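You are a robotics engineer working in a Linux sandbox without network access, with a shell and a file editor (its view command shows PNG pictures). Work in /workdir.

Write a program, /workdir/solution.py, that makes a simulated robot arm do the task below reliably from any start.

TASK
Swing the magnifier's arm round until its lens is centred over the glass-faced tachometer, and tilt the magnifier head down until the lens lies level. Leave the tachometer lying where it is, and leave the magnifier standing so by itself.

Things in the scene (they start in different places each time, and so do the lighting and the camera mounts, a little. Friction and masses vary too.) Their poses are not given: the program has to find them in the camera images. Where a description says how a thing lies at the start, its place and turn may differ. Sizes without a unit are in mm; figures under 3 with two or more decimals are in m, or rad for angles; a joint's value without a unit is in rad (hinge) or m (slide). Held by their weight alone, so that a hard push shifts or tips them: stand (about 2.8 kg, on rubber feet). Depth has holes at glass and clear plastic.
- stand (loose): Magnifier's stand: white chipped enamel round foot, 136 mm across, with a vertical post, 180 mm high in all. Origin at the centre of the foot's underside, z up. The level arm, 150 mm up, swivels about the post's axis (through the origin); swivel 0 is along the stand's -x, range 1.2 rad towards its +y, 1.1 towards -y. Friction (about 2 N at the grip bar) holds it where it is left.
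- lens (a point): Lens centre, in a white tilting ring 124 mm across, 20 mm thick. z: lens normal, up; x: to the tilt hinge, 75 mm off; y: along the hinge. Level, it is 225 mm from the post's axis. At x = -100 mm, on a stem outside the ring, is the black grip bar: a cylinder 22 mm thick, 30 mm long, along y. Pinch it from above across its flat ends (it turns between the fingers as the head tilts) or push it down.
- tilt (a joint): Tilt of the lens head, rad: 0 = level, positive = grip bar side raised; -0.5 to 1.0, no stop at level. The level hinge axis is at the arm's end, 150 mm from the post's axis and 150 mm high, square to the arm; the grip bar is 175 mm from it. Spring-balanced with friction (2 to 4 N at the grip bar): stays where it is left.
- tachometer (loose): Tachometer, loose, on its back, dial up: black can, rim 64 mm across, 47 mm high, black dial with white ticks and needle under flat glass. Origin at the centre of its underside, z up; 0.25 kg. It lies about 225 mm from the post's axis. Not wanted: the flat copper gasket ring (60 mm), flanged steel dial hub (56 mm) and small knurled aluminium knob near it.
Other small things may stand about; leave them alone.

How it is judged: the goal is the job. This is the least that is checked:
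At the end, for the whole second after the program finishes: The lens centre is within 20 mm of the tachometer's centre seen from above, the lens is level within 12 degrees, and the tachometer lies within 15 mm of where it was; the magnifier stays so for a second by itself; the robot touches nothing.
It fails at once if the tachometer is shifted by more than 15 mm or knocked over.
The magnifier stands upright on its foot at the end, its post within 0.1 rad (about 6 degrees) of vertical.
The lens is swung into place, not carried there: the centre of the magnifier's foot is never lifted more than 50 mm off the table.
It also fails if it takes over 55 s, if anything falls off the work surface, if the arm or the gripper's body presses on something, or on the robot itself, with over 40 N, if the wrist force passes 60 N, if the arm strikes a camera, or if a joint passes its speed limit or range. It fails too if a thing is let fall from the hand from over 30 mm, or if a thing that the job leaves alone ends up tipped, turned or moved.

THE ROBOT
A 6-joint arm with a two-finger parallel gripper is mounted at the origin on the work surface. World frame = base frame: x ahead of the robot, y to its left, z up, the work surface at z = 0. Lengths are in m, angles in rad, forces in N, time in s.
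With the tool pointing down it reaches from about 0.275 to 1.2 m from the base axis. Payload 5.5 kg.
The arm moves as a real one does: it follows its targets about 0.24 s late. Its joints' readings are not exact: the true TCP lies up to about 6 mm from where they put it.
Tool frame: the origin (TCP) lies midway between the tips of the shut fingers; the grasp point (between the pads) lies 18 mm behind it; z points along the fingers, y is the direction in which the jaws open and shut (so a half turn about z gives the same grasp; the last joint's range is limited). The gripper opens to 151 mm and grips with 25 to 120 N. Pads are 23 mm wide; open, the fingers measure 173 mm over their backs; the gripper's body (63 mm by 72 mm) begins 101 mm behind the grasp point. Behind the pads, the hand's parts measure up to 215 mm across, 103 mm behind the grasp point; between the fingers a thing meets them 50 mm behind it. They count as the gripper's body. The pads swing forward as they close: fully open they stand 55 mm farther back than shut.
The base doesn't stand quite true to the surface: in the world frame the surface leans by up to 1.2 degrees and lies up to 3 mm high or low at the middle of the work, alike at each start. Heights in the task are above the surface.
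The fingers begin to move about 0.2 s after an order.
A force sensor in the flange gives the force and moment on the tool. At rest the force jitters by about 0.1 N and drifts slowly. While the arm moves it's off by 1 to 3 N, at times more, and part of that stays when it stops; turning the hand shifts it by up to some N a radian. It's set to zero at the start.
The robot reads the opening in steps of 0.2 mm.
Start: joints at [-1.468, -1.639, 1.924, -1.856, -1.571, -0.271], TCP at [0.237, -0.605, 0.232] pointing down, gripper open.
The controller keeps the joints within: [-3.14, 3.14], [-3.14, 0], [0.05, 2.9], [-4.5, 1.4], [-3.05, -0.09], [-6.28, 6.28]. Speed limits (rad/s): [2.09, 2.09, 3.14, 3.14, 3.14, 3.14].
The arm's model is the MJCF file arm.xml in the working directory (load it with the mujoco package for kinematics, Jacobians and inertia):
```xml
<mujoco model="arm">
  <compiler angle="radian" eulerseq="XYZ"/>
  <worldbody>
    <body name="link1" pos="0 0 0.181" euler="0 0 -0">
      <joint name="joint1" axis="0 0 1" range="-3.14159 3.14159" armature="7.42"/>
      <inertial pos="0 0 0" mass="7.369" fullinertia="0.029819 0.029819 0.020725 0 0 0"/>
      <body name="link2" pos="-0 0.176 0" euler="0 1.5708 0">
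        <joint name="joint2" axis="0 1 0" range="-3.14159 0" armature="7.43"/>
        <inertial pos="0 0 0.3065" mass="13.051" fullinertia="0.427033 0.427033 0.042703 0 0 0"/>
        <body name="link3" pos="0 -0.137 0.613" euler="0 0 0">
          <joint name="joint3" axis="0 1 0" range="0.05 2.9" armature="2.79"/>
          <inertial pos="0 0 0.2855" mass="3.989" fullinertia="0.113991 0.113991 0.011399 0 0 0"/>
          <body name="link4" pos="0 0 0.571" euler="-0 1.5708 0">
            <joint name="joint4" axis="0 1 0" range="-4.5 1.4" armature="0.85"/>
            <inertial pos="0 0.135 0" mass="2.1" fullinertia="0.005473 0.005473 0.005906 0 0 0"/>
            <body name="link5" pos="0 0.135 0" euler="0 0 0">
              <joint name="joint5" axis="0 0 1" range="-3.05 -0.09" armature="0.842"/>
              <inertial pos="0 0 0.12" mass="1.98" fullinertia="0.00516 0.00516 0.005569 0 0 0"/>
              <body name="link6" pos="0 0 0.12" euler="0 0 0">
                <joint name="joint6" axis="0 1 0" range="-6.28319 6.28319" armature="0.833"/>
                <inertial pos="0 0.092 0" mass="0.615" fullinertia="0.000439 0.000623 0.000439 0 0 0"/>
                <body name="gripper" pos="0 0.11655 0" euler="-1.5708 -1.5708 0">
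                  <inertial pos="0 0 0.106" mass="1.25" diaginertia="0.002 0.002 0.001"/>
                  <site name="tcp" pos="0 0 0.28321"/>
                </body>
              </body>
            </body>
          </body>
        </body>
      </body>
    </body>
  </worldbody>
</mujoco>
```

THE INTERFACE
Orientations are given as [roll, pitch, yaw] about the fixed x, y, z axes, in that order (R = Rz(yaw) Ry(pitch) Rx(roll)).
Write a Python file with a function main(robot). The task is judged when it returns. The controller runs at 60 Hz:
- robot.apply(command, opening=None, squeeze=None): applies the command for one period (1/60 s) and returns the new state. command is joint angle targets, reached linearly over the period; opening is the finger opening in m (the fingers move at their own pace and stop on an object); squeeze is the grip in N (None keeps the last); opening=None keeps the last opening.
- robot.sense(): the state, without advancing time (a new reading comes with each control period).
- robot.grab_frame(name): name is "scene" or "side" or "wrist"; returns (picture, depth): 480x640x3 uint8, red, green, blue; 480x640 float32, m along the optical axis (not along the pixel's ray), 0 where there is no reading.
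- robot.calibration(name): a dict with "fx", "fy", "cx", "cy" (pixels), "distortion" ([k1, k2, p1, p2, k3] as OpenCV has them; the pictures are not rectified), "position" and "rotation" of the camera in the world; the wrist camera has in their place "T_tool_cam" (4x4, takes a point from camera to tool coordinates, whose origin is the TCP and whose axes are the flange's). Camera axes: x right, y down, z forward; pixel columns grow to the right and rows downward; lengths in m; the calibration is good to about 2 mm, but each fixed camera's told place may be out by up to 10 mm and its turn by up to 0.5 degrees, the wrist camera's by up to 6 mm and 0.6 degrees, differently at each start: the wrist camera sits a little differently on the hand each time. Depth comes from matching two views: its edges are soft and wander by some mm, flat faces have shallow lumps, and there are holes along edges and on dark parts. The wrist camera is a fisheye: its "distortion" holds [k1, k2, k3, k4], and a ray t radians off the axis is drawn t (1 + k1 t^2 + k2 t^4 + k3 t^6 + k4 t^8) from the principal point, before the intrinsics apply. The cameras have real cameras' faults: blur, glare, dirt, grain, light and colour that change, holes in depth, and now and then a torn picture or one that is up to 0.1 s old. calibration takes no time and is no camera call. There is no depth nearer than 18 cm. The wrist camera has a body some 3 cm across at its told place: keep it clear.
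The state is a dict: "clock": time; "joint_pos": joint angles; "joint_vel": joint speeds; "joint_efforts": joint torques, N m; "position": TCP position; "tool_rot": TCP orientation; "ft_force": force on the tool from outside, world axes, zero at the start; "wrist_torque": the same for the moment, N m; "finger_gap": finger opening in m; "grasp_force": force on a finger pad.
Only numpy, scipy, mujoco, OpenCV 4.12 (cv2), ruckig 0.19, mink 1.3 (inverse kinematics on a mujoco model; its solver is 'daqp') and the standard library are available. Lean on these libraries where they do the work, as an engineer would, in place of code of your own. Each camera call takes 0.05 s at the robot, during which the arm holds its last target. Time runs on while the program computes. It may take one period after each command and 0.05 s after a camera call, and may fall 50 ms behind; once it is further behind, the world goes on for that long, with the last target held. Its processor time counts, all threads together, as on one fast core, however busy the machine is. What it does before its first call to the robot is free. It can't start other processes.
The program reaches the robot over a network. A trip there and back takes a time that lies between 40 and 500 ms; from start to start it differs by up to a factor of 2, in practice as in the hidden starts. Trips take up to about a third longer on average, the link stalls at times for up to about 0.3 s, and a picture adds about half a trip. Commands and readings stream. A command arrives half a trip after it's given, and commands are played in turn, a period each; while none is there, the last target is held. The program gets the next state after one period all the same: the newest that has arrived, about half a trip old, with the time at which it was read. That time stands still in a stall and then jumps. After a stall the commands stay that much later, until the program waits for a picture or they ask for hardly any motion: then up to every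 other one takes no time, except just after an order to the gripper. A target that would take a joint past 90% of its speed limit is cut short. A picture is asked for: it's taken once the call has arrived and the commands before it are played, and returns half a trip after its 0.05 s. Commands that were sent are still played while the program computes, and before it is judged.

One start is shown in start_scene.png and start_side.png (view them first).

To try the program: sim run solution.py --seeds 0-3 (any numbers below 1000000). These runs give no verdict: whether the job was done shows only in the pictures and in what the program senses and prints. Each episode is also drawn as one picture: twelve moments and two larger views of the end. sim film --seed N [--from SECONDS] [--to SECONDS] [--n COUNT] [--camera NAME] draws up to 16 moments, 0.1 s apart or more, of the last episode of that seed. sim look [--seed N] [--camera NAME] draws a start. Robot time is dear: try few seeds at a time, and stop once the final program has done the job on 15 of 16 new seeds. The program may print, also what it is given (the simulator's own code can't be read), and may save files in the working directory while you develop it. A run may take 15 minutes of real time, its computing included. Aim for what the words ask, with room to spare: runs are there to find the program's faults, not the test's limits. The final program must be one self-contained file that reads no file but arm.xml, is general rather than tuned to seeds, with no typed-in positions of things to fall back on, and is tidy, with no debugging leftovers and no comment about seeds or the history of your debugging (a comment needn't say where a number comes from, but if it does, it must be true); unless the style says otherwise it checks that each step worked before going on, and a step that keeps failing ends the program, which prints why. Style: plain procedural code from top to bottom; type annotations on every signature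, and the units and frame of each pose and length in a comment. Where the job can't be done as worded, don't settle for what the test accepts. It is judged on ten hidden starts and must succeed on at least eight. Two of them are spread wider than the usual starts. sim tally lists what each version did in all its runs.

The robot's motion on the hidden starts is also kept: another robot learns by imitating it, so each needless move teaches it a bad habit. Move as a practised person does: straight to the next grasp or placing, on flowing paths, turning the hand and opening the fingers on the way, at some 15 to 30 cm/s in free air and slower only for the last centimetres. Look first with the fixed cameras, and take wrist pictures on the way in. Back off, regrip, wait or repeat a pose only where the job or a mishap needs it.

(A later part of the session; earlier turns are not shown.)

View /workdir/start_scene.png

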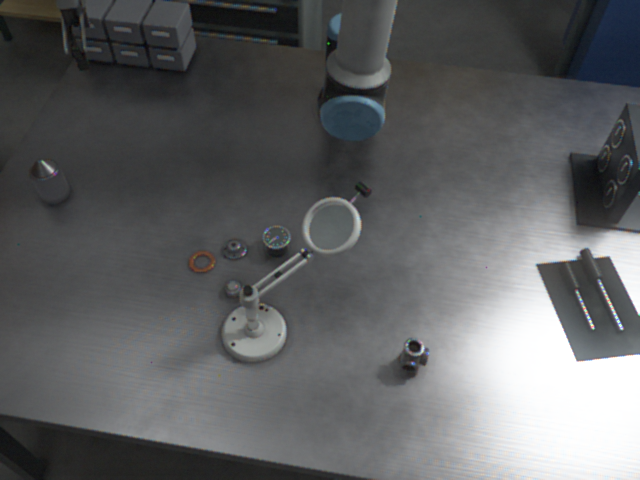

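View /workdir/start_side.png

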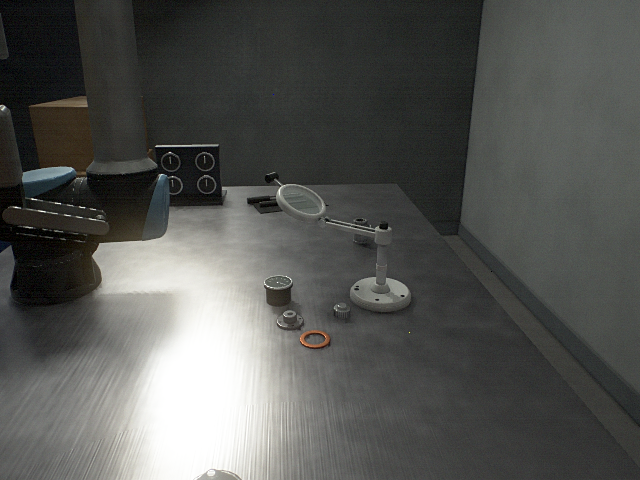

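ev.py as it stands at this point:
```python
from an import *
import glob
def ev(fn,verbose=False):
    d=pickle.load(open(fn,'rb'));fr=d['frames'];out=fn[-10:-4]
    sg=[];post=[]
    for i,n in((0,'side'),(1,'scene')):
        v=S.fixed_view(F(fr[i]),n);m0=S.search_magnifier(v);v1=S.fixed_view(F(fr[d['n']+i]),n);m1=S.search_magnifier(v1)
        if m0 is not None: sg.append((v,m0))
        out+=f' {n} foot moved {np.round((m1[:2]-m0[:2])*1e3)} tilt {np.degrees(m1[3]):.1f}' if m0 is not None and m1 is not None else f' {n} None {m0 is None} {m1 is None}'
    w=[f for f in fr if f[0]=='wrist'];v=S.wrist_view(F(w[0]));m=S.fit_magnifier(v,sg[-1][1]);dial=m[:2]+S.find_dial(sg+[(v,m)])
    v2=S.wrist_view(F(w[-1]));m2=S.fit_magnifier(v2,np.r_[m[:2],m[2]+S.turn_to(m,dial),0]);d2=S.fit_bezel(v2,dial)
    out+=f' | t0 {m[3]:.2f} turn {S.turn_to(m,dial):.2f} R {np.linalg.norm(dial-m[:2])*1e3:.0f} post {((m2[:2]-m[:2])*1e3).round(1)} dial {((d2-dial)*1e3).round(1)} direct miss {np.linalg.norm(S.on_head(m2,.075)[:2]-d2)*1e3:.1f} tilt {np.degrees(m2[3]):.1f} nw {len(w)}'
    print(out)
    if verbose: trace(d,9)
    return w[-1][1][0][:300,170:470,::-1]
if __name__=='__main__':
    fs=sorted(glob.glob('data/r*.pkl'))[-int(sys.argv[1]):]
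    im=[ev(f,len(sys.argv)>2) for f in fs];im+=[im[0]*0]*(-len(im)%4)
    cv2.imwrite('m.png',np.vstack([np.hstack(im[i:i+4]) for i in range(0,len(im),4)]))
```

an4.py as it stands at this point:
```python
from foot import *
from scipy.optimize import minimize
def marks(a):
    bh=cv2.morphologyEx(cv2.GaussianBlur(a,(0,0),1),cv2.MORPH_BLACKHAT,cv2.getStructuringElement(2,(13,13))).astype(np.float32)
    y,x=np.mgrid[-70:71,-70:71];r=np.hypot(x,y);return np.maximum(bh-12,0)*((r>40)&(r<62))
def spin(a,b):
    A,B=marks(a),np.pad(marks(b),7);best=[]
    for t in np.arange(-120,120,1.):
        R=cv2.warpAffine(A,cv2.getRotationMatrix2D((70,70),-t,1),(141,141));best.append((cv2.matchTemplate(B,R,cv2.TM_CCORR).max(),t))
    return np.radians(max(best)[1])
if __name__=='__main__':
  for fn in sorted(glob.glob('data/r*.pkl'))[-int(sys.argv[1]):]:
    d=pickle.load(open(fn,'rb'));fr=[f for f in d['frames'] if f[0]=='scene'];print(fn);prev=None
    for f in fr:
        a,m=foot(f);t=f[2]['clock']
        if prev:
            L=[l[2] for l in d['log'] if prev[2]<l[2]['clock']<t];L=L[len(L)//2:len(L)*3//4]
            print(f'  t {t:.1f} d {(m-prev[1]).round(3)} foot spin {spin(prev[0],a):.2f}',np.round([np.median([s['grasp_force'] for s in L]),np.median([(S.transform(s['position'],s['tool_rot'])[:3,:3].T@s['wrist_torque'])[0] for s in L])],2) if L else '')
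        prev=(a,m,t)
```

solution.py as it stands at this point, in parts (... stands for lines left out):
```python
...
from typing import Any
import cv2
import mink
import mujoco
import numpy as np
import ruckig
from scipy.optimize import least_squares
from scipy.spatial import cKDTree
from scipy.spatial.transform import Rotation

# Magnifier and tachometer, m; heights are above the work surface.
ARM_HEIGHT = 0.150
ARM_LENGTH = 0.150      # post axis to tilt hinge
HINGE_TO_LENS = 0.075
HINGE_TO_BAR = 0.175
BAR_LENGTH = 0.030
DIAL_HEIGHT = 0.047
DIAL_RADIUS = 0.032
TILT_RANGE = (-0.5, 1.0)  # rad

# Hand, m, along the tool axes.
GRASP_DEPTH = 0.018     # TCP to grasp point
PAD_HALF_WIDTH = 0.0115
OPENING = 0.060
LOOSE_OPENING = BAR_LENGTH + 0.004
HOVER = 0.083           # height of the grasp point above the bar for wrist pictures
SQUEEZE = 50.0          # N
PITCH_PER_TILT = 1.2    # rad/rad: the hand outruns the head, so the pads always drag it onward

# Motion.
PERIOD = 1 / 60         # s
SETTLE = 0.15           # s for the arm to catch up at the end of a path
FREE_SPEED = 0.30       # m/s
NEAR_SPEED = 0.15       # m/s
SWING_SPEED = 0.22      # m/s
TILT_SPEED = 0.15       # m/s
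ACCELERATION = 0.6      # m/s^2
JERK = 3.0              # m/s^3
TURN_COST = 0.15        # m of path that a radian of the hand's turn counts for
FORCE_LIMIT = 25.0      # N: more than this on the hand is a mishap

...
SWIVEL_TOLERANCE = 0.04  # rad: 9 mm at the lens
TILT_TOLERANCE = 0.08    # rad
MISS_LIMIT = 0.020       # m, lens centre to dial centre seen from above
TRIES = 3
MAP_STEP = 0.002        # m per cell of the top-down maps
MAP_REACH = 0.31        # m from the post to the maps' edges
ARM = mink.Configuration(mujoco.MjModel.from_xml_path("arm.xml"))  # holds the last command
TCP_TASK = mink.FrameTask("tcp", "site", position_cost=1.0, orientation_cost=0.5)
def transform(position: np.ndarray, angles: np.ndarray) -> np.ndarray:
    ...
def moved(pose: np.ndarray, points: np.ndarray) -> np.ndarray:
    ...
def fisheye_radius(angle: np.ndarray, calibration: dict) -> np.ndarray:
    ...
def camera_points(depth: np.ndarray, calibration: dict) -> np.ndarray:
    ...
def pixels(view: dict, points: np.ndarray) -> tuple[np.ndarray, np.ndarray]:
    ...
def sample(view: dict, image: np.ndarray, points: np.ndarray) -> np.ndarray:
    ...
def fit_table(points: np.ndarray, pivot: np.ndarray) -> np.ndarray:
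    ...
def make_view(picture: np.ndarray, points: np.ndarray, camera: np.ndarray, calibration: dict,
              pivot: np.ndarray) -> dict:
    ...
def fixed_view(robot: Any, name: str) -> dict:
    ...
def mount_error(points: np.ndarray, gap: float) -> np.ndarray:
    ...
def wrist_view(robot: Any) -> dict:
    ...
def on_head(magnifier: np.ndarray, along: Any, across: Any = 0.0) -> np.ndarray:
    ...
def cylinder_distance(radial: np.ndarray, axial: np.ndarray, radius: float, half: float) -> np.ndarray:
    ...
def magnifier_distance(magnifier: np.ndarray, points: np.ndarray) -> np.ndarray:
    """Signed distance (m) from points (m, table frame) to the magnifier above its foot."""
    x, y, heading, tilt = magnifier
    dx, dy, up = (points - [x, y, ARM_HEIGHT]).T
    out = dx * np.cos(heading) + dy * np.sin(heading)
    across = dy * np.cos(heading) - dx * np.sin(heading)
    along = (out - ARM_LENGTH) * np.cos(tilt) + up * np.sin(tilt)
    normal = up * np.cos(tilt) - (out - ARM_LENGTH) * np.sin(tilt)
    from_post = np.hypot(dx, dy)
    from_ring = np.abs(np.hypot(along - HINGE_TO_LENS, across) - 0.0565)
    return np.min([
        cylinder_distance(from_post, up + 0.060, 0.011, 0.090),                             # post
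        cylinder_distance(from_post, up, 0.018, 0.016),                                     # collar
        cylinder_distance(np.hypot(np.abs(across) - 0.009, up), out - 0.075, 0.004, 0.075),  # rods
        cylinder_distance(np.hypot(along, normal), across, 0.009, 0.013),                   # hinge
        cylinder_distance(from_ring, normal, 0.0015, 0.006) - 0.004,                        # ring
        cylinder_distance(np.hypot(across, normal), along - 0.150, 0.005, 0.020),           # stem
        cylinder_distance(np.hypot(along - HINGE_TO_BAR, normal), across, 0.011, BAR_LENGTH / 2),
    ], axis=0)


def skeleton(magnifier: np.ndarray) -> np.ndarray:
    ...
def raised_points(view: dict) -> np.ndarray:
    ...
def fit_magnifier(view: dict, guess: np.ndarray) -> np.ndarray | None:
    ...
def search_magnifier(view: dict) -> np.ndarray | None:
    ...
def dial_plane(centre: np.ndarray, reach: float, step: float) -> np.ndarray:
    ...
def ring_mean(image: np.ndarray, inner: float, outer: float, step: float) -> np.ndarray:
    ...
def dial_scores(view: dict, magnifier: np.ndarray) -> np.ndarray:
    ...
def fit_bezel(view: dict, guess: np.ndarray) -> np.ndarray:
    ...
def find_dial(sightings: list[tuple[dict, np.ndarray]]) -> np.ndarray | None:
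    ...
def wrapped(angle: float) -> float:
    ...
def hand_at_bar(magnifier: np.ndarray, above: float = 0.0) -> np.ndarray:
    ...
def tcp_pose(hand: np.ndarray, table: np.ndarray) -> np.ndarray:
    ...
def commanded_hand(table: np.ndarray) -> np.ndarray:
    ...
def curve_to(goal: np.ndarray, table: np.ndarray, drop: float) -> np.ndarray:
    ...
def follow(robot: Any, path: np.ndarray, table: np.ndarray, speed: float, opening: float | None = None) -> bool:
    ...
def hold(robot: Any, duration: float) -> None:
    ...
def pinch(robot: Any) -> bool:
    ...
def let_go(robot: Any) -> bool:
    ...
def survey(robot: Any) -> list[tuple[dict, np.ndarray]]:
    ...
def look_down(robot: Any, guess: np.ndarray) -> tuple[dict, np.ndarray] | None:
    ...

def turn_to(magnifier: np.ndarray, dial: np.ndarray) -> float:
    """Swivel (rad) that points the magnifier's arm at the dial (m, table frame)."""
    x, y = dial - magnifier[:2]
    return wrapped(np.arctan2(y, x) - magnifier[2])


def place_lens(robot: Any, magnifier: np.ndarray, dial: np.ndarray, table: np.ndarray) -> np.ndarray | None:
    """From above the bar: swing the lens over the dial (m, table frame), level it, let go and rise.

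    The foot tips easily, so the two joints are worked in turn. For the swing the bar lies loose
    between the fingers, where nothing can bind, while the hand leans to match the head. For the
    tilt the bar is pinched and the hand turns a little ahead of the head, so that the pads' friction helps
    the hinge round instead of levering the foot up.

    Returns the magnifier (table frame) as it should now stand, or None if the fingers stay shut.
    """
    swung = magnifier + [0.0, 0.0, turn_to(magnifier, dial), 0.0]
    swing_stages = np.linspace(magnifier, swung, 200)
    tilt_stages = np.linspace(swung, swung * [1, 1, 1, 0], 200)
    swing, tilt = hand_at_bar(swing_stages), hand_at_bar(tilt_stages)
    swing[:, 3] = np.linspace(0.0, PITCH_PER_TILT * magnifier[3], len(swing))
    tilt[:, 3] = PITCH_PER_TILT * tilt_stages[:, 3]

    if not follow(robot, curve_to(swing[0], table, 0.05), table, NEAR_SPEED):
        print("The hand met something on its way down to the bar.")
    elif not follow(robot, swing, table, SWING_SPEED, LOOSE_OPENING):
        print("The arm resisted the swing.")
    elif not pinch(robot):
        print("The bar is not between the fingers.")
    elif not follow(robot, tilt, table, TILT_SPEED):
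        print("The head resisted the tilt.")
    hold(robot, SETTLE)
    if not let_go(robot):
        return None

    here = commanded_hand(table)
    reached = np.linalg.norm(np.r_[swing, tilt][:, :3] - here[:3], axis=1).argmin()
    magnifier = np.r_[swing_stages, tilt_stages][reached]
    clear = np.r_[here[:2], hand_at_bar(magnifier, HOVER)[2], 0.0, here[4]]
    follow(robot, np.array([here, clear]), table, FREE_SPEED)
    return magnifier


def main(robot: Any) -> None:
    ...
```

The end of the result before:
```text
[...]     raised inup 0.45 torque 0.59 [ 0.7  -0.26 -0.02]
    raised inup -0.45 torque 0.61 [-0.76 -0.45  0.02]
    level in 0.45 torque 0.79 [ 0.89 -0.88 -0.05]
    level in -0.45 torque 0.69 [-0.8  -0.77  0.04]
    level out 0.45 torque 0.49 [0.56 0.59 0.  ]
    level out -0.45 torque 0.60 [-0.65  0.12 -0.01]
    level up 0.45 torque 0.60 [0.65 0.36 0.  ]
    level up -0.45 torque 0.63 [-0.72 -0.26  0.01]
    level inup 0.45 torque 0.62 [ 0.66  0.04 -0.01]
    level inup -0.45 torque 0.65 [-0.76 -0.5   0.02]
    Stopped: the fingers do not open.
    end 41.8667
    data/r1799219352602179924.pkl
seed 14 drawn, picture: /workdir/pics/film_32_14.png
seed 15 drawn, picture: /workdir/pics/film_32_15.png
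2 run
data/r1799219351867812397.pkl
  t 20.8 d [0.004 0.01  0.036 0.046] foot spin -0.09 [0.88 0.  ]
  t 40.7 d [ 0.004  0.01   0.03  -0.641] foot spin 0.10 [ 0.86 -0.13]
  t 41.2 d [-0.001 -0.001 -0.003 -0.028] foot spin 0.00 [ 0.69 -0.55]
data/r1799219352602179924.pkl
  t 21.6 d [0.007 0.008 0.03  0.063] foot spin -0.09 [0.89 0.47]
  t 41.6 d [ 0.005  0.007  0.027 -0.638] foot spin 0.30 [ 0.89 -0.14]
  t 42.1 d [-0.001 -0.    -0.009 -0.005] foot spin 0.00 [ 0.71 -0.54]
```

```bash
cd /workdir; python - <<'E'
s=open('solution.py').read()
a=s.index("def place_lens(");b=s.index("def main(")
s=s[:a]+'''def level_head(robot: Any, magnifier: np.ndarray, table: np.ndarray) -> str:
    """From above: pinch the bar and tilt the head level. Returns what went wrong, or "".

    The hand turns with the head and a little ahead of it, so that the pads' friction helps the
    hinge round. With an upright hand it would resist, and the foot would tip instead.
    """
    stages = np.linspace(magnifier, magnifier * [1, 1, 1, 0], 200)
    path = hand_at_bar(stages)
    path[:, 3] = PITCH_PER_TILT * stages[:, 3]
    if not follow(robot, curve_to(path[0], table, 0.05), table, NEAR_SPEED):
        return "the hand met something on its way down to the bar"
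    if not pinch(robot):
        return "the bar is not between the fingers"
    if not follow(robot, path, table, TILT_SPEED):
        return "the head resisted the tilt"
    return ""


def swing_arm(robot: Any, magnifier: np.ndarray, turn: float, table: np.ndarray) -> bool:
    """With the open fingers round the bar, push the level head by `turn` (rad); False if it resists.

    The swivel is nearly as stiff as the foot's hold on the table, and the overhanging head weakens
    that hold. So the pushing pad is slanted and slides gently towards the post: this leans the
    stand back onto its whole foot with a few N, and nothing can bind.
    """
    side = np.sign(turn)
    stages = np.linspace(magnifier, magnifier + [0.0, 0.0, turn, 0.0], 200)
    corner = on_head(stages, HINGE_TO_BAR + BAR_RADIUS, -side * BAR_LENGTH / 2)  # m, table: where the pad pushes
    slant = stages[:, 2] + side * PUSH_SLANT                                     # rad, table
    outward = np.c_[np.cos(slant), np.sin(slant), np.zeros_like(slant)]
    onward = side * np.cross([0.0, 0.0, 1.0], outward)
    slide = np.linspace(PUSH_SLIDE, -PUSH_SLIDE, len(stages))[:, None]
    path = np.c_[corner + slide * outward + OPENING / 2 * onward, np.zeros_like(slant), slant - np.pi]
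    start = commanded_hand(table)
    path[:, 4] += start[4] + wrapped(path[0, 4] - start[4]) - path[0, 4]
    return follow(robot, np.vstack([start, path]), table, SWING_SPEED)


def place_lens(robot: Any, magnifier: np.ndarray, dial: np.ndarray, table: np.ndarray) -> np.ndarray | None:
    """From above the bar: level the head, swing it over the dial (m, table frame), and rise.

    Returns the magnifier (table frame) as it should now stand, or None if the fingers stay shut.
    """
    mishap = level_head(robot, magnifier, table)
    hold(robot, SETTLE)
    if not let_go(robot):
        return None
    magnifier = magnifier.copy()
    magnifier[3] = np.arcsin(np.clip((commanded_hand(table)[2] - ARM_HEIGHT) / HINGE_TO_BAR, -0.5, 0.85))

    turn = turn_to(magnifier, dial)
    if mishap:
        print(f"Mishap: {mishap}.")
    elif abs(turn) > SWIVEL_TOLERANCE / 2:
        if not swing_arm(robot, magnifier, turn, table):
            print("Mishap: the arm resisted the swing.")
        magnifier[2] += wrapped(commanded_hand(table)[4] + np.pi - np.sign(turn) * PUSH_SLANT - magnifier[2])

    here = commanded_hand(table)
    clear = hand_at_bar(magnifier, HOVER)
    clear[4] = here[4]
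    follow(robot, np.array([here, clear]), table, FREE_SPEED)
    return magnifier


'''+s[b:]
s=s.replace("LOOSE_OPENING = BAR_LENGTH + 0.004\n","")
s=s.replace("BAR_LENGTH = 0.030\n","BAR_LENGTH = 0.030\nBAR_RADIUS = 0.011\n").replace("across, 0.011, BAR_LENGTH / 2","across, BAR_RADIUS, BAR_LENGTH / 2")
s=s.replace("SWING_SPEED = 0.22 ","SWING_SPEED = 0.10 ")
s=s.replace("\n# Motion.","PUSH_SLANT = 0.28       # rad that the pushing pad is turned towards the post\nPUSH_SLIDE = 0.007      # m that it slides to either side of its middle during a swing\n\n# Motion.")
open('solution.py','w').write(s)
E
cat >> an.py <<'E'
def trace(d,step=18):
    L=d['log'];i0=next(i for i,l in enumerate(L) if l[1]==0)
    for q,o,st in L[i0::step]:
        R=S.transform(st['position'],st['tool_rot'])[:3,:3];Fo=R.T@st['ft_force'];M=R.T@st['wrist_torque']
        print('  ',round(st['clock'],2),st['tool_rot'][1:].round(2),'F',Fo.round(1),'T',M.round(2),round(st['finger_gap'],4),round(st['grasp_force'],2))
E
cat solution.py tail.py > dev.py; sim run dev.py --seeds 13-15; python ev.py 3 v; python an4.py 3
```

```text
seed 13: ran (16.11 s, 0.32 s of it while the program computed)
  peaks (forces smoothed over 0.04 s; joint_speed as a share of its limit): {'wrist_N': 15.28, 'joint_speed': 0.31}
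  printed:
    Done: the lens is 4 mm off the dial and 0.5 degrees off level.
    end 14.5333
    data/r1799219431285824196.pkl
seed 14: ran (16.93 s, 0.39 s of it while the program computed)
  peaks (forces smoothed over 0.04 s; joint_speed as a share of its limit): {'wrist_N': 8.39, 'joint_speed': 0.34}
  printed:
    Done: the lens is 8 mm off the dial and -0.2 degrees off level.
    end 15.3833
    data/r1799219431892053476.pkl
seed 15: ran (17.89 s, 0.26 s of it while the program computed)
  peaks (forces smoothed over 0.04 s; joint_speed as a share of its limit): {'wrist_N': 5.77, 'joint_speed': 0.33}
  printed:
    Done: the lens is 1 mm off the dial and 1.0 degrees off level.
    end 16.3333
    data/r1799219432485255466.pkl
seed 13 drawn, picture: /workdir/pics/film_35_13.png
seed 14 drawn, picture: /workdir/pics/film_35_14.png
seed 15 drawn, picture: /workdir/pics/film_35_15.png
3 run
824196 side foot moved [11. -8.] tilt -0.3 scene foot moved [12. -7.] tilt -0.7 | t0 0.79 turn 1.01 R 221 post [  9.8 -11.3] dial [ 1. -3.] direct miss 3.2 tilt 0.5 nw 2
   5.91 [ 0.91 -0.79] F [ 3.2  0.9 -3.7] T [ 0.02  2.56 -0.03] 0.06 0.0
   6.06 [ 0.93 -0.79] F [ 4.  -0.  -4.8] T [-0.    2.48 -0.01] 0.06 0.0
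   6.2 [ 0.93 -0.79] F [ 2.8 -0.  -4. ] T [ 0.01  2.47 -0.01] 0.0536 0.0
   6.36 [ 0.94 -0.79] F [ 2.8  0.6 -5.9] T [-0.    2.18  0.05] 0.0287 28.68
   6.51 [ 0.94 -0.79] F [ 0.3  0.6 -6.6] T [-0.13  1.51  0.09] 0.0278 51.99
   6.66 [ 0.94 -0.79] F [-0.5  0.8 -6.8] T [-0.12  0.81  0.06] 0.0278 51.99
   6.78 [ 0.92 -0.79] F [-2.6  0.9 -6.8] T [-0.07 -0.28  0.03] 0.0278 51.96
   6.96 [ 0.87 -0.79] F [-2.8  0.7 -4. ] T [ 0.11 -0.33  0.06] 0.0278 51.86
   7.11 [ 0.82 -0.79] F [-4.7 -0.3 -4.5] T [ 0.32 -1.53  0.03] 0.0278 51.72
   7.26 [ 0.75 -0.79] F [-10.1  -1.   -2.9] T [ 0.8  -3.42 -0.01] 0.0278 51.5
   7.41 [ 0.66 -0.79] F [-11.    0.2  -1.1] T [ 0.48 -4.19  0.04] 0.0278 51.41
   7.56 [ 0.56 -0.79] F [-11.3   1.3  -0.8] T [ 0.23 -4.5   0.02] 0.0278 51.42
   7.71 [ 0.45 -0.79] F [-11.4  -0.7   0.2] T [ 0.16 -4.66  0.01] 0.0278 51.42
   7.86 [ 0.34 -0.79] F [-11.5   0.3   0.4] T [ 0.17 -4.64 -0.  ] 0.0278 51.45
   8.01 [ 0.24 -0.79] F [-9.9 -0.1  0.4] T [ 0.18 -4.76  0.04] 0.0278 51.48
   8.16 [ 0.13 -0.79] F [-9.3  0.   0.8] T [ 0.33 -4.5   0.02] 0.0278 51.52
   8.31 [ 0.05 -0.8 ] F [-7.8 -1.2  1.4] T [ 0.36 -3.7   0.04] 0.0278 51.53
   8.46 [ 0.01 -0.8 ] F [-5.9 -1.2  1.2] T [ 0.25 -3.34  0.03] 0.0278 51.53
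   8.61 [ 0.  -0.8] F [-5.3 -0.4  2.3] T [ 0.27 -2.83 -0.01] 0.0285 37.88
   8.76 [-0.01 -0.8 ] F [ 1.2  1.  -0.8] T [ 0.01 -0.04 -0.03] 0.0516 0.0
   8.91 [-0.01 -0.8 ] F [ 1.   0.7 -0.8] T [ 0.02 -0.04 -0.02] 0.06 0.0
   9.06 [-0.01 -0.79] F [ 1.3 -0.1 -0.5] T [ 0.02 -0.01  0.01] 0.06 0.0
   9.21 [-0.01 -0.75] F [1.4 0.1 0. ] T [ 0.03  0.01 -0.01] 0.06 0.0
   9.36 [-0.01 -0.68] F [1.5 0.5 0.4] T [ 0.02  0.   -0.01] 0.06 0.0
   9.51 [-0.01 -0.6 ] F [1.9 0.2 0.1] T [ 0.08 -0.06 -0.01] 0.06 0.0
   9.66 [-0.01 -0.53] F [ 3.1 -1.2  0.4] T [0.64 0.53 0.03] 0.06 0.74
   9.81 [-0.01 -0.48] F [ 2.4 -0.1 -0.4] T [0.57 0.45 0.01] 0.06 0.7
   9.96 [-0.01 -0.43] F [ 1.6 -0.4 -0.7] T [ 0.74  0.01 -0.04] 0.06 0.94
   10.11 [-0.01 -0.39] F [ 1.  -0.8 -1.4] T [ 0.95 -0.48 -0.08] 0.06 1.2
   10.26 [-0.01 -0.35] F [-1.  -2.4 -1.3] T [ 1.22 -1.09 -0.12] 0.06 1.53
   10.41 [-0.01 -0.31] F [-2.  -1.1 -1.2] T [ 1.35 -1.46 -0.18] 0.06 1.71
   10.56 [-0.01 -0.27] F [-1.4 -1.4 -2.3] T [ 1.33 -1.44 -0.18] 0.06 1.69
   10.71 [-0.01 -0.22] F [-1.7 -2.3 -0.9] T [ 1.32 -1.5  -0.16] 0.06 1.69
   10.86 [-0.01 -0.18] F [-1.5 -1.5 -0.9] T [ 1.34 -1.56 -0.18] 0.06 1.73
   11.01 [-0.01 -0.14] F [-1.9 -1.6  0. ] T [ 1.33 -1.44 -0.18] 0.06 1.69
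   11.16 [-0.01 -0.1 ] F [-1.6 -0.7  0. ] T [ 1.29 -1.48 -0.19] 0.06 1.66
   11.31 [-0.01 -0.06] F [-1.4 -1.7 -0.3] T [ 1.3  -1.51 -0.18] 0.06 1.69
   11.46 [-0.01 -0.02] F [-1.9 -1.5 -0.2] T [ 1.33 -1.56 -0.2 ] 0.06 1.72
   11.61 [-0.01  0.02] F [-1.9 -0.8  0.8] T [ 1.31 -1.56 -0.2 ] 0.06 1.7
   11.76 [-0.01  0.06] F [-1.4 -0.9  1.4] T [ 1.23 -1.38 -0.22] 0.06 1.62
   11.91 [-0.01  0.1 ] F [-0.6 -0.4  1.3] T [ 1.15 -1.21 -0.19] 0.06 1.52
   12.06 [-0.01  0.14] F [-0.7  0.9  1.9] T [ 1.04 -1.04 -0.18] 0.06 1.4
   12.21 [-0.01  0.19] F [-0.7 -0.2  1.9] T [ 0.99 -0.96 -0.17] 0.06 1.35
   12.36 [-0.01  0.23] F [-0.1  0.5  1.9] T [ 0.93 -0.85 -0.16] 0.06 1.28
   12.51 [-0.01  0.27] F [0.1 1.4 1.7] T [ 0.94 -0.88 -0.19] 0.06 1.3
   12.66 [-0.01  0.31] F [-0.6  1.4  1. ] T [ 0.97 -0.92 -0.19] 0.06 1.33
   12.81 [-0.01  0.35] F [-0.6  0.7  1.3] T [ 0.99 -1.   -0.2 ] 0.06 1.35
   12.96 [-0.01  0.4 ] F [0.  0.4 1.2] T [ 0.98 -0.98 -0.2 ] 0.06 1.35
   13.11 [-0.01  0.44] F [-1.3  2.5  1.5] T [ 0.91 -0.92 -0.22] 0.06 1.32
   13.26 [-0.01  0.47] F [-0.9  2.7  1.2] T [ 0.86 -0.91 -0.22] 0.06 1.3
   13.41 [-0.01  0.48] F [-0.2  2.5  2.7] T [ 0.84 -0.71 -0.2 ] 0.06 1.23
   13.51 [-0.01  0.49] F [-0.   2.8  2.6] T [ 0.78 -0.49 -0.17] 0.06 1.14
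   13.51 [-0.01  0.49] F [-0.   2.8  2.6] T [ 0.78 -0.49 -0.17] 0.06 1.14
   13.86 [-0.01  0.49] F [1.7 5.  1.4] T [-0.    0.02 -0.15] 0.06 0.0
   14.01 [-0.01  0.49] F [1.1 4.8 0.6] T [ 0.   -0.   -0.16] 0.06 0.0
   14.16 [-0.01  0.49] F [2.1 4.7 0. ] T [ 0.02 -0.01 -0.15] 0.06 0.0
053476 side foot moved [16.  4.] tilt -0.1 scene foot moved [13.  5.] tilt -0.6 | t0 0.64 turn 1.47 R 223 post [13.  1.] dial [ 0. -5.] direct miss 12.5 tilt -0.2 nw 2
   5.52 [ 0.74 -0.71] F [ 0.3 -0.2  0.7] T [-0.04  2.28 -0.01] 0.06 0.0
   5.67 [ 0.75 -0.71] F [ 0.1 -0.1  0.8] T [-0.04  2.24 -0.02] 0.06 0.0
   5.82 [ 0.76 -0.71] F [-0.1 -0.2  0.3] T [-0.03  2.21 -0.01] 0.0498 0.0
   5.97 [ 0.76 -0.71] F [-2.9  0.3 -1.8] T [-0.16  1.4   0.3 ] 0.028 52.08
   6.12 [ 0.76 -0.71] F [-4.   0.6 -2.5] T [-0.23  0.89  0.3 ] 0.028 52.17
   6.27 [ 0.76 -0.71] F [-6.  -0.  -2.1] T [-0.23  0.28  0.29] 0.028 52.22
   6.42 [ 0.73 -0.71] F [-7.4  0.1 -2.3] T [-0.13 -0.61  0.29] 0.028 52.17
   6.56 [ 0.67 -0.71] F [-7.8 -0.2 -1.2] T [ 0.09 -1.22  0.28] 0.028 52.05
   6.72 [ 0.58 -0.71] F [-7.7 -0.8  1.1] T [ 0.41 -1.53  0.27] 0.028 51.85
   6.87 [ 0.47 -0.71] F [-7.  -1.1  2.4] T [ 0.52 -1.82  0.23] 0.028 51.67
   7.02 [ 0.37 -0.72] F [-7.9 -1.2  1.4] T [ 0.46 -2.31  0.27] 0.028 51.67
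   7.17 [ 0.26 -0.72] F [-7.6 -1.3  1.3] T [ 0.46 -2.95  0.27] 0.028 51.66
   7.32 [ 0.16 -0.72] F [-8.4 -1.6  1.3] T [ 0.45 -2.97  0.23] 0.028 51.68
   7.47 [ 0.07 -0.72] F [-4.3 -1.4  1.9] T [ 0.32 -2.03  0.24] 0.028 51.64
   7.62 [ 0.02 -0.72] F [-3.  -0.4  2.4] T [ 0.07 -1.47  0.21] 0.028 51.59
   7.77 [ 0.   -0.72] F [-2.1 -0.6  1.5] T [-0.01 -1.49  0.18] 0.028 51.6
   7.92 [-0.   -0.72] F [-2.5 -0.5  1.1] T [-0.05 -1.64  0.18] 0.028 51.6
   8.07 [-0.   -0.72] F [ 0.1 -0.6 -0.4] T [-0.02 -0.02  0.01] 0.049 0.0
   8.22 [-0.   -0.72] F [ 0.2 -0.8  0.3] T [-0.02 -0.01  0.01] 0.06 0.0
   8.37 [-0.01 -0.72] F [-0.2 -0.1 -0.8] T [ 0.01 -0.    0.  ] 0.06 0.0
   8.52 [-0.01 -0.68] F [ 0.6 -0.9  0.1] T [0.01 0.   0.01] 0.06 0.0
   8.67 [-0.01 -0.61] F [ 1.1 -1.   0.1] T [-0.01 -0.02  0.03] 0.06 0.0
   8.81 [-0.01 -0.54] F [ 0.6 -0.8  0.1] T [ 0.02 -0.03  0.  ] 0.06 0.0
   8.96 [-0.01 -0.46] F [ 1.5 -2.6  0.5] T [0.53 0.47 0.04] 0.06 0.65
   9.11 [-0.01 -0.41] F [ 1.2 -2.5  1.2] T [0.48 0.48 0.06] 0.06 0.64
   9.26 [-0.01 -0.36] F [-0.1 -2.4 -0. ] T [0.67 0.02 0.02] 0.06 0.88
   9.41 [-0.01 -0.32] F [-0.6 -2.8 -1.1] T [ 0.85 -0.42 -0.02] 0.06 1.09
   9.57 [-0.01 -0.28] F [-1.5 -3.1 -2.3] T [ 0.92 -0.63 -0.04] 0.06 1.17
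   9.72 [-0.01 -0.24] F [-1.  -3.3 -1.7] T [ 0.95 -0.68 -0.04] 0.06 1.19
   9.87 [-0.01 -0.19] F [-1.5 -3.2 -1.3] T [ 0.95 -0.69 -0.03] 0.06 1.2
   10.02 [-0.01 -0.15] F [-1.  -2.7 -1.1] T [ 0.94 -0.68 -0.05] 0.06 1.2
   10.16 [-0.01 -0.11] F [-1.2 -3.3 -1.7] T [ 0.97 -0.69 -0.05] 0.06 1.21
   10.32 [-0.01 -0.07] F [-0.8 -3.9 -1.1] T [ 0.95 -0.71 -0.04] 0.06 1.21
   10.47 [-0.01 -0.03] F [-1.4 -2.9 -1.9] T [ 0.96 -0.71 -0.05] 0.06 1.22
   10.62 [-0.01  0.01] F [-0.9 -2.8 -2.3] T [ 0.94 -0.67 -0.04] 0.06 1.18
   10.77 [-0.01  0.05] F [-1.  -3.9 -1.3] T [ 0.95 -0.7  -0.05] 0.06 1.21
   10.92 [-0.01  0.1 ] F [-0.9 -3.9 -2.6] T [ 0.97 -0.73 -0.03] 0.06 1.22
   11.07 [-0.01  0.14] F [-0.1 -2.8 -2.9] T [ 0.98 -0.73 -0.04] 0.06 1.23
   11.22 [-0.01  0.18] F [-1.  -3.5 -1.9] T [ 0.96 -0.72 -0.04] 0.06 1.23
   11.37 [-0.01  0.22] F [-0.8 -3.5 -2.3] T [ 0.97 -0.73 -0.05] 0.06 1.23
   11.52 [-0.02  0.26] F [-1.8 -3.3 -2.1] T [ 0.98 -0.73 -0.05] 0.06 1.23
   11.67 [-0.02  0.3 ] F [-0.9 -2.8 -2.2] T [ 0.98 -0.72 -0.05] 0.06 1.22
   11.82 [-0.02  0.35] F [-0.2 -2.5 -1.6] T [ 0.98 -0.72 -0.03] 0.06 1.22
   11.97 [-0.02  0.39] F [-0.1 -2.8 -1.8] T [ 0.97 -0.71 -0.04] 0.06 1.22
   12.12 [-0.02  0.43] F [-0.7 -3.4 -2.4] T [ 0.99 -0.71 -0.04] 0.06 1.22
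   12.27 [-0.02  0.47] F [-0.5 -3.  -2. ] T [ 1.01 -0.7  -0.05] 0.06 1.23
   12.42 [-0.02  0.51] F [-0.8 -3.  -1.4] T [ 1.   -0.71 -0.05] 0.06 1.24
   12.56 [-0.02  0.55] F [-0.1 -2.5 -1.3] T [ 1.   -0.72 -0.03] 0.06 1.25
   12.72 [-0.02  0.6 ] F [-0.4 -3.3 -1.3] T [ 1.01 -0.72 -0.05] 0.06 1.26
   12.87 [-0.02  0.64] F [ 0.4 -3.4 -1.2] T [ 1.03 -0.75 -0.05] 0.06 1.28
   13.01 [-0.02  0.68] F [-0.4 -4.  -0.9] T [ 1.05 -0.81 -0.05] 0.06 1.33
   13.17 [-0.02  0.72] F [-0.1 -3.5 -1.3] T [ 1.11 -0.92 -0.07] 0.06 1.4
   13.32 [-0.01  0.77] F [-2.6 -3.6 -1.7] T [ 1.18 -1.08 -0.09] 0.06 1.51
   13.46 [-0.01  0.81] F [-2.6 -2.9 -1.2] T [ 1.3  -1.36 -0.1 ] 0.06 1.66
   13.61 [-0.01  0.85] F [-2.4 -2.9 -1.4] T [ 1.38 -1.54 -0.12] 0.06 1.75
   13.77 [-0.01  0.89] F [-3.  -4.7 -0.7] T [ 1.38 -1.6  -0.12] 0.06 1.78
   13.92 [-0.01  0.94] F [-2.7 -3.2 -0. ] T [ 1.38 -1.62 -0.14] 0.06 1.78
   14.06 [-0.01  0.97] F [-1.7 -3.2  0.1] T [ 1.27 -1.56 -0.12] 0.06 1.73
   14.22 [-0.01  1.01] F [-1.8 -2.8  0. ] T [ 1.18 -1.49 -0.11] 0.06 1.66
   14.37 [-0.01  1.02] F [-1.7 -2.6  1.7] T [ 1.17 -1.46 -0.12] 0.06 1.64
   14.52 [-0.01  1.02] F [ 0.8 -1.8  3.9] T [ 0.59 -0.06  0.01] 0.06 0.88
   14.67 [-0.01  1.02] F [0.8 0.6 1.1] T [-0.02 -0.04  0.02] 0.06 0.0
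   14.82 [-0.01  1.02] F [1.6 0.9 0. ] T [ 0.01 -0.04  0.01] 0.06 0.0
   14.97 [-0.01  1.02] F [ 1.7 -0.1 -0.2] T [ 0.03 -0.05  0.03] 0.06 0.0
   15.12 [-0.01  1.02] F [ 1.6  1.6 -0.8] T [ 0.03 -0.05  0.01] 0.06 0.0
255466 side foot moved [0. 1.] tilt 1.5 scene foot moved [-1. -1.] tilt -0.5 | t0 0.62 turn 1.50 R 228 post [-1.5 -4.4] dial [ 1. -4.] direct miss 5.5 tilt 1.0 nw 2
   6.38 [ 0.73 -1.17] F [-0.7  0.7 -1.8] T [ 0.02  2.34 -0.03] 0.06 0.0
   6.53 [ 0.75 -1.17] F [-0.5  0.7 -1.6] T [ 0.02  2.3  -0.01] 0.06 0.0
   6.57 [ 0.75 -1.17] F [-0.9  0.1 -1.3] T [ 0.01  2.29 -0.03] 0.06 0.0
   6.57 [ 0.75 -1.17] F [-0.9  0.1 -1.3] T [ 0.01  2.29 -0.03] 0.06 0.0
   6.98 [ 0.75 -1.17] F [-4.2  0.6 -4.1] T [-0.29  1.33  0.28] 0.028 52.04
   7.13 [ 0.75 -1.17] F [-4.6  1.  -4. ] T [-0.32  1.22  0.29] 0.028 52.04
   7.28 [ 0.75 -1.17] F [-5.   1.3 -4.1] T [-0.41  0.75  0.29] 0.028 52.05
   7.43 [ 0.73 -1.17] F [-6.1  0.7 -3.9] T [-0.32  0.16  0.28] 0.028 52.07
   7.58 [ 0.68 -1.17] F [-6.3 -0.3 -3.3] T [ 0.44 -0.25  0.26] 0.028 51.92
   7.73 [ 0.59 -1.17] F [-5.3 -0.2 -1.2] T [ 0.67 -0.48  0.2 ] 0.028 51.73
   7.88 [ 0.49 -1.18] F [-4.1 -1.6  0. ] T [ 0.78 -0.65  0.11] 0.028 51.48
   8.03 [ 0.39 -1.18] F [-5.  -1.  -0.3] T [ 0.66 -0.82  0.13] 0.028 51.55
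   8.18 [ 0.28 -1.18] F [-4.6 -0.4 -1.2] T [ 0.37 -1.06  0.14] 0.028 51.54
   8.33 [ 0.17 -1.18] F [-3.4  1.1  1.1] T [-0.01 -1.18  0.13] 0.028 51.51
   8.48 [ 0.09 -1.18] F [0.1 1.4 0.4] T [-0.59 -0.38  0.13] 0.028 51.48
   8.63 [ 0.04 -1.19] F [0.3 1.9 0.8] T [-0.86 -0.05  0.19] 0.028 51.43
   8.78 [ 0.02 -1.19] F [1.5 2.6 0.6] T [-0.99 -0.01  0.23] 0.028 51.39
   8.93 [ 0.02 -1.19] F [-0.2  0.6 -1. ] T [0.   0.05 0.01] 0.0489 0.0
   9.08 [ 0.01 -1.19] F [-0.2  0.3 -0.8] T [ 0.01  0.05 -0.  ] 0.06 0.0
   9.23 [ 0.01 -1.18] F [-0.1  0.1 -1.1] T [0.02 0.07 0.01] 0.06 0.0
   9.38 [ 0.01 -1.15] F [-0.5  0.5 -0.5] T [0.02 0.07 0.01] 0.06 0.0
   9.53 [ 0.01 -1.09] F [-0.4 -0.1 -0.4] T [ 0.01  0.05 -0.01] 0.06 0.0
   9.68 [ 0.01 -1.01] F [-0.8  0.6  0.2] T [0.01 0.03 0.01] 0.06 0.0
   9.83 [ 0.01 -0.93] F [ 2.4 -2.7  0.2] T [1.04 1.08 0.03] 0.06 1.16
   9.98 [ 0.01 -0.88] F [ 0.7 -2.4 -0.4] T [0.53 0.58 0.02] 0.06 0.66
   10.12 [ 0.01 -0.83] F [-1.  -0.7 -0.5] T [ 0.66  0.23 -0.01] 0.06 0.87
   10.28 [ 0.01 -0.79] F [-2.  -1.4 -1.3] T [ 0.88 -0.24 -0.04] 0.06 1.14
   10.43 [ 0.01 -0.75] F [-3.1 -2.7 -1.4] T [ 1.12 -0.8  -0.09] 0.06 1.44
   10.58 [ 0.   -0.71] F [-3.9 -3.1 -2.6] T [ 1.23 -1.06 -0.12] 0.06 1.58
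   10.73 [ 0.   -0.66] F [-4.5 -3.3 -2.2] T [ 1.23 -1.05 -0.13] 0.06 1.59
   10.88 [ 0.   -0.62] F [-4.2 -2.6 -2.1] T [ 1.24 -1.06 -0.1 ] 0.06 1.59
   10.94 [ 0.   -0.61] F [-4.7 -2.6 -2.2] T [ 1.26 -1.08 -0.11] 0.06 1.61
   11.18 [ 0.   -0.54] F [-4.8 -2.2 -2.2] T [ 1.11 -0.95 -0.12] 0.06 1.51
   11.33 [-0.   -0.51] F [-4.4 -2.8 -2.5] T [ 1.25 -1.   -0.1 ] 0.06 1.57
   11.48 [-0.   -0.48] F [-4.9 -2.7 -1.9] T [ 1.27 -1.08 -0.11] 0.06 1.62
   11.63 [-0.   -0.44] F [-5.1 -3.  -2.5] T [ 1.28 -1.11 -0.11] 0.06 1.64
   11.78 [-0.  -0.4] F [-4.8 -3.1 -1.7] T [ 1.26 -1.14 -0.12] 0.06 1.65
   11.93 [-0.   -0.35] F [-5.7 -2.6 -1.5] T [ 1.26 -1.14 -0.13] 0.06 1.65
   12.07 [-0.   -0.31] F [-6.  -2.8 -1.9] T [ 1.27 -1.14 -0.13] 0.06 1.65
   12.22 [-0.01 -0.27] F [-5.5 -2.5 -2.5] T [ 1.28 -1.11 -0.13] 0.06 1.65
   12.38 [-0.01 -0.23] F [-5.2 -2.9 -1.9] T [ 1.25 -1.13 -0.14] 0.06 1.65
   12.53 [-0.01 -0.19] F [-5.7 -3.  -2.1] T [ 1.26 -1.13 -0.14] 0.06 1.66
   12.68 [-0.01 -0.15] F [-5.8 -3.4 -1.5] T [ 1.28 -1.13 -0.12] 0.06 1.66
   12.83 [-0.01 -0.1 ] F [-5.9 -3.1 -1.6] T [ 1.28 -1.13 -0.13] 0.06 1.66
   12.97 [-0.01 -0.06] F [-6.  -3.  -1.8] T [ 1.27 -1.13 -0.13] 0.06 1.66
   13.13 [-0.01 -0.02] F [-6.6 -3.3 -2.6] T [ 1.27 -1.14 -0.15] 0.06 1.67
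   13.28 [-0.01  0.02] F [-6.3 -3.3 -1.4] T [ 1.26 -1.17 -0.13] 0.06 1.67
   13.43 [-0.01  0.06] F [-6.2 -2.9 -2.1] T [ 1.26 -1.17 -0.12] 0.06 1.68
   13.57 [-0.01  0.1 ] F [-7.8 -3.1 -1.4] T [ 1.27 -1.15 -0.15] 0.06 1.68
   13.73 [-0.01  0.15] F [-6.6 -3.9 -0.5] T [ 1.27 -1.2  -0.14] 0.06 1.69
   13.88 [-0.01  0.19] F [-7.2 -3.7 -1.4] T [ 1.27 -1.17 -0.14] 0.06 1.69
   14.03 [-0.01  0.23] F [-7.1 -4.1 -1.3] T [ 1.26 -1.22 -0.15] 0.06 1.7
   14.18 [-0.01  0.27] F [-7.1 -3.  -1.5] T [ 1.29 -1.19 -0.14] 0.06 1.7
   14.33 [-0.02  0.32] F [-6.3 -3.9 -1.4] T [ 1.26 -1.24 -0.17] 0.06 1.71
   14.48 [-0.02  0.36] F [-7.5 -4.2 -1.7] T [ 1.28 -1.25 -0.15] 0.06 1.72
   14.62 [-0.02  0.4 ] F [-7.5 -4.6 -0.9] T [ 1.26 -1.25 -0.16] 0.06 1.72
   14.78 [-0.02  0.44] F [-7.2 -3.6 -1.1] T [ 1.27 -1.27 -0.15] 0.06 1.72
   14.93 [-0.02  0.48] F [-7.4 -3.8 -1.7] T [ 1.27 -1.23 -0.18] 0.06 1.72
   15.08 [-0.02  0.53] F [-6.6 -3.2 -1.6] T [ 1.22 -1.26 -0.15] 0.06 1.7
   15.23 [-0.02  0.56] F [-7.5 -4.2 -1. ] T [ 1.08 -1.2  -0.18] 0.06 1.61
   15.38 [-0.02  0.58] F [-7.6 -4.  -1.4] T [ 1.1  -1.26 -0.17] 0.06 1.6
   15.53 [-0.02  0.59] F [-6.3 -3.2  2. ] T [ 0.71 -0.41 -0.12] 0.06 1.17
   15.68 [-0.02  0.59] F [-4.7 -0.5  1.5] T [ 0.    0.07 -0.07] 0.06 0.1
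   15.83 [-0.02  0.59] F [-3.3 -1.6 -0.2] T [-0.06  0.06 -0.1 ] 0.06 0.0
   15.98 [-0.02  0.59] F [-5.2 -0.1 -1.1] T [-0.04  0.08 -0.09] 0.06 0.0
   16.13 [-0.02  0.59] F [-4.5 -1.1 -0.6] T [-0.03  0.07 -0.09] 0.06 0.0
data/r1799219431285824196.pkl
  t 14.8 d [ 0.012 -0.007  0.944 -0.807] foot spin 0.63 [1.65 0.24]
data/r1799219431892053476.pkl
  t 15.6 d [ 0.013  0.005  1.411 -0.635] foot spin 1.26 [1.19 0.94]
data/r1799219432485255466.pkl
  t 16.6 d [-0.001 -0.001  1.497 -0.626] foot spin 0.12 [1.58 1.02]
```

```bash
cd /workdir; python - <<'E'
s=open('solution.py').read()
a=s.index("    side = np.sign(turn)\n");b=s.index("    start = commanded_hand(table)\n    path[:, 4]")
s=s[:a]+'''    side = np.sign(turn)
    turned = np.linspace(-RUN_UP, abs(turn), 600)[:, None]  # rad; the pad meets the bar at 0
    stages = magnifier + side * turned * [0.0, 0.0, 1.0, 0.0]
    corner = on_head(stages, HINGE_TO_BAR + BAR_RADIUS, -side * BAR_LENGTH / 2)  # m, table: where the pad pushes
    slant = stages[:, 2] + side * PUSH_SLANT                                     # rad, table
    outward = np.c_[np.cos(slant), np.sin(slant), np.zeros_like(slant)]
    onward = side * np.cross([0.0, 0.0, 1.0], outward)
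    slide = FIRST_SLIDE * np.exp(-turned / RUN_UP) - STEADY_SLIDE * turned       # m, outward along the pad
    path = np.c_[corner + slide * outward + OPENING / 2 * onward, np.zeros_like(slant), slant - np.pi]
'''+s[b:]
s=s.replace("PUSH_SLIDE = 0.007      # m that it slides to either side of its middle during a swing\n","""RUN_UP = 0.025          # rad of swing before the pad meets the bar
FIRST_SLIDE = 0.004     # m that it slides towards the post as it takes up the load
STEADY_SLIDE = 0.005    # m/rad that it goes on sliding
""").replace("SWING_SPEED = 0.10 ","SWING_SPEED = 0.06 ")
open('solution.py','w').write(s)
E
cat >> an.py <<'E'
def trace(d,step=24):
    L=d['log'];i0=next(i for i,l in enumerate(L) if l[1]==0);i1=next(i for i,l in enumerate(L) if i>i0 and l[1] and l[1]>.05);o=[]
    for q,_,st in L[i1+30::step]:
        R=S.transform(st['position'],st['tool_rot'])[:3,:3];M=R.T@st['wrist_torque'];o.append([M[0],M[1]])
    o=np.array(o)/.385;c,s=np.cos(S.PUSH_SLANT),np.sin(S.PUSH_SLANT)
    print('   T  ',((o[:,0]*c+o[:,1]*s)*.325).round(2));print('   Fin',(o[:,0]*s-o[:,1]*c).round(1))
E
cat solution.py tail.py > dev.py; sim run dev.py --seeds 12-15|grep -v drawn; python ev.py 4 v; python an4.py 4
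```

```text
seed 12: ran (21.72 s, 0.25 s of it while the program computed)
  peaks (forces smoothed over 0.04 s; joint_speed as a share of its limit): {'wrist_N': 10.83, 'joint_speed': 0.31}
  printed:
    Done: the lens is 12 mm off the dial and -0.2 degrees off level.
    end 20.1583
    data/r1799219524486571281.pkl
seed 13: ran (18.74 s, 0.27 s of it while the program computed)
  peaks (forces smoothed over 0.04 s; joint_speed as a share of its limit): {'wrist_N': 15.28, 'joint_speed': 0.31}
  printed:
    Done: the lens is 2 mm off the dial and 0.1 degrees off level.
    end 17.1667
    data/r1799219520851467318.pkl
seed 14: ran (20.66 s, 0.34 s of it while the program computed)
  peaks (forces smoothed over 0.04 s; joint_speed as a share of its limit): {'wrist_N': 8.39, 'joint_speed': 0.34}
  printed:
    Done: the lens is 4 mm off the dial and -0.5 degrees off level.
    end 19.1167
    data/r1799219521670598091.pkl
seed 15: ran (21.9 s, 0.42 s of it while the program computed)
  peaks (forces smoothed over 0.04 s; joint_speed as a share of its limit): {'wrist_N': 5.82, 'joint_speed': 0.33}
  printed:
    Done: the lens is 2 mm off the dial and 0.8 degrees off level.
    end 20.3583
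    data/r1799219524196619729.pkl
4 run
467318 side foot moved [ 3. -4.] tilt -1.1 scene foot moved [ 5. -1.] tilt -0.7 | t0 0.79 turn 1.01 R 221 post [ 3.4 -5.5] dial [ 1. -3.] direct miss 3.1 tilt 0.1 nw 2
   T   [-0.01  0.    0.01  0.    0.   -0.    0.02  0.04  0.65  0.71  0.71  0.68  0.72  0.72  0.71  0.66  0.72  0.72  0.75  0.71  0.71  0.71  0.74  0.68  0.7   0.71  0.69  0.7   0.7   0.67  0.71  0.7   0.69
  0.6   0.69  0.67  0.67  0.7   0.69  0.68  0.59  0.55  0.55  0.55  0.55  0.55  0.55  0.55  0.51  0.51  0.52  0.2  -0.    0.01  0.03]
   Fin [ 0.1  0.1  0.   0.1  0.1  0.1  0.3  0.1  2.7  4.4  4.4  4.8  4.9  4.9  4.8  4.4  4.7  4.4  4.6  5.   5.   5.   4.5  4.6  4.8  4.9  4.6  4.9  4.8  4.5  4.4  4.3  4.8  4.5  4.5  4.5  4.3  4.2  4.5
  4.6  3.4  2.2  1.8  1.6  1.5  1.5  1.5  1.6  1.5  1.4  0.8  0.2 -0.   0.   0. ]
598091 side foot moved [ 4. -1.] tilt -0.3 scene foot moved [-0.  0.] tilt -1.6 | t0 0.64 turn 1.47 R 223 post [ 0.2 -3.5] dial [ 1. -5.] direct miss 3.8 tilt -0.5 nw 2
   T   [-0.02 -0.02 -0.01 -0.02 -0.03 -0.03 -0.   -0.01  0.62  0.69  0.7   0.66  0.66  0.7   0.66  0.67  0.69  0.69  0.7   0.69  0.7   0.71  0.66  0.69  0.7   0.69  0.69  0.7   0.69  0.7   0.69  0.7   0.69
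  0.66  0.69  0.68  0.7   0.68  0.71  0.68  0.69  0.65  0.69  0.65  0.68  0.68  0.68  0.69  0.65  0.65  0.64  0.68  0.67  0.68  0.68  0.67  0.67  0.64  0.67  0.68  0.64  0.66  0.67  0.58  0.57  0.52
  0.52  0.48  0.03 -0.02  0.    0.01  0.02]
   Fin [ 0.   0.  -0.   0.   0.   0.   0.3  0.1  3.5  4.4  4.4  4.6  4.7  4.8  4.4  4.3  4.5  4.4  4.5  4.6  4.6  4.3  4.4  4.5  4.6  4.4  4.6  4.6  4.5  4.5  4.6  4.3  4.8  4.6  4.9  4.6  4.5  4.7  4.4
  4.8  4.5  4.6  4.8  4.5  4.7  4.9  4.8  4.4  4.5  4.5  4.4  4.4  4.8  4.8  4.6  4.4  4.7  4.5  4.7  4.3  4.4  4.4  4.5  3.1  2.1  1.7  1.5  0.9  0.1  0.1  0.1  0.1  0.1]
619729 side foot moved [-1. -0.] tilt 0.1 scene foot moved [ 0. -1.] tilt -0.5 | t0 0.62 turn 1.50 R 227 post [-1.2 -3.8] dial [ 0. -3.] direct miss 4.4 tilt 0.8 nw 2
   T   [ 0.02  0.01  0.03  0.01 -0.01  0.01  0.02  0.03  0.03  0.72  0.72  0.71  0.69  0.73  0.67  0.73  0.74  0.76  0.76  0.71  0.74  0.77  0.72  0.78  0.72  0.73  0.76  0.74  0.72  0.74  0.76  0.73  0.72
  0.73  0.73  0.74  0.75  0.74  0.73  0.75  0.73  0.74  0.75  0.77  0.69  0.72  0.74  0.71  0.77  0.73  0.71  0.77  0.74  0.73  0.71  0.74  0.74  0.71  0.7   0.76  0.7   0.75  0.71  0.68  0.72  0.69
  0.73  0.66  0.61  0.53  0.26 -0.03 -0.02 -0.  ]
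   Fin [-0.1 -0.1 -0.2 -0.1 -0.1 -0.1  0.  -0.  -0.2  4.5  4.4  4.5  4.7  4.6  4.2  4.3  4.3  4.4  4.3  4.   4.1  4.1  3.7  3.8  3.8  3.8  3.5  3.6  3.2  3.7  3.5  3.4  3.1  3.1  3.7  3.7  3.6  3.6  3.5
  3.4  3.6  3.6  3.7  3.5  3.1  3.2  3.5  3.2  3.6  3.8  3.8  3.7  3.9  3.7  3.7  4.   4.   3.9  4.1  3.9  4.   4.   4.4  4.2  4.   4.1  4.3  4.3  4.   2.5  0.1 -0.2 -0.1 -0.2]
571281 side foot moved [9. 1.] tilt -0.3 scene foot moved [13.  2.] tilt -0.6 | t0 0.77 turn 1.50 R 228 post [12.2 -3.2] dial [ 0. -5.] direct miss 14.8 tilt -0.2 nw 2
   T   [ 0.04  0.04  0.03  0.01 -0.    0.01  0.04  0.01  0.51  0.53  0.53  0.53  0.54  0.5   0.5   0.49  0.46  0.46  0.49  0.47  0.48  0.47  0.48  0.49  0.46  0.48  0.48  0.44  0.49  0.49  0.49  0.49  0.48
  0.51  0.51  0.5   0.49  0.46  0.51  0.5   0.51  0.49  0.52  0.51  0.5   0.51  0.5   0.53  0.53  0.55  0.54  0.57  0.54  0.56  0.56  0.55  0.55  0.58  0.52  0.58  0.56  0.58  0.57  0.55  0.58  0.57
  0.58  0.51  0.47  0.21  0.04  0.05  0.03  0.04]
   Fin [-0.1 -0.  -0.   0.1  0.1  0.1  0.3  0.   2.6  2.6  2.6  2.9  2.4  1.9  1.7  1.8  1.5  1.3  1.4  1.4  1.5  1.3  1.4  1.3  1.3  1.4  1.4  1.2  1.1  1.4  1.5  1.4  1.4  1.6  1.7  1.7  1.4  1.3  1.5
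  1.7  1.8  1.8  1.9  2.   1.9  1.9  1.6  2.1  2.1  2.   1.8  2.2  2.1  2.2  2.1  2.2  2.1  2.3  1.8  2.1  2.3  2.3  2.3  2.4  2.4  2.4  2.3  1.9  1.2  0.4  0.2  0.3  0.3  0.2]
data/r1799219520851467318.pkl
  t 17.4 d [ 0.005 -0.001  0.968 -0.808] foot spin 0.23 [1.67 1.28]
data/r1799219521670598091.pkl
  t 19.3 d [-0.     0.     1.441 -0.653] foot spin 0.07 [1.69 1.27]
data/r1799219524196619729.pkl
  t 20.6 d [ 0.    -0.001  1.497 -0.626] foot spin 0.00 [1.61 1.25]
data/r1799219524486571281.pkl
  t 20.4 d [ 0.013  0.002  1.453 -0.801] foot spin 1.45 [0.88 0.72]
```

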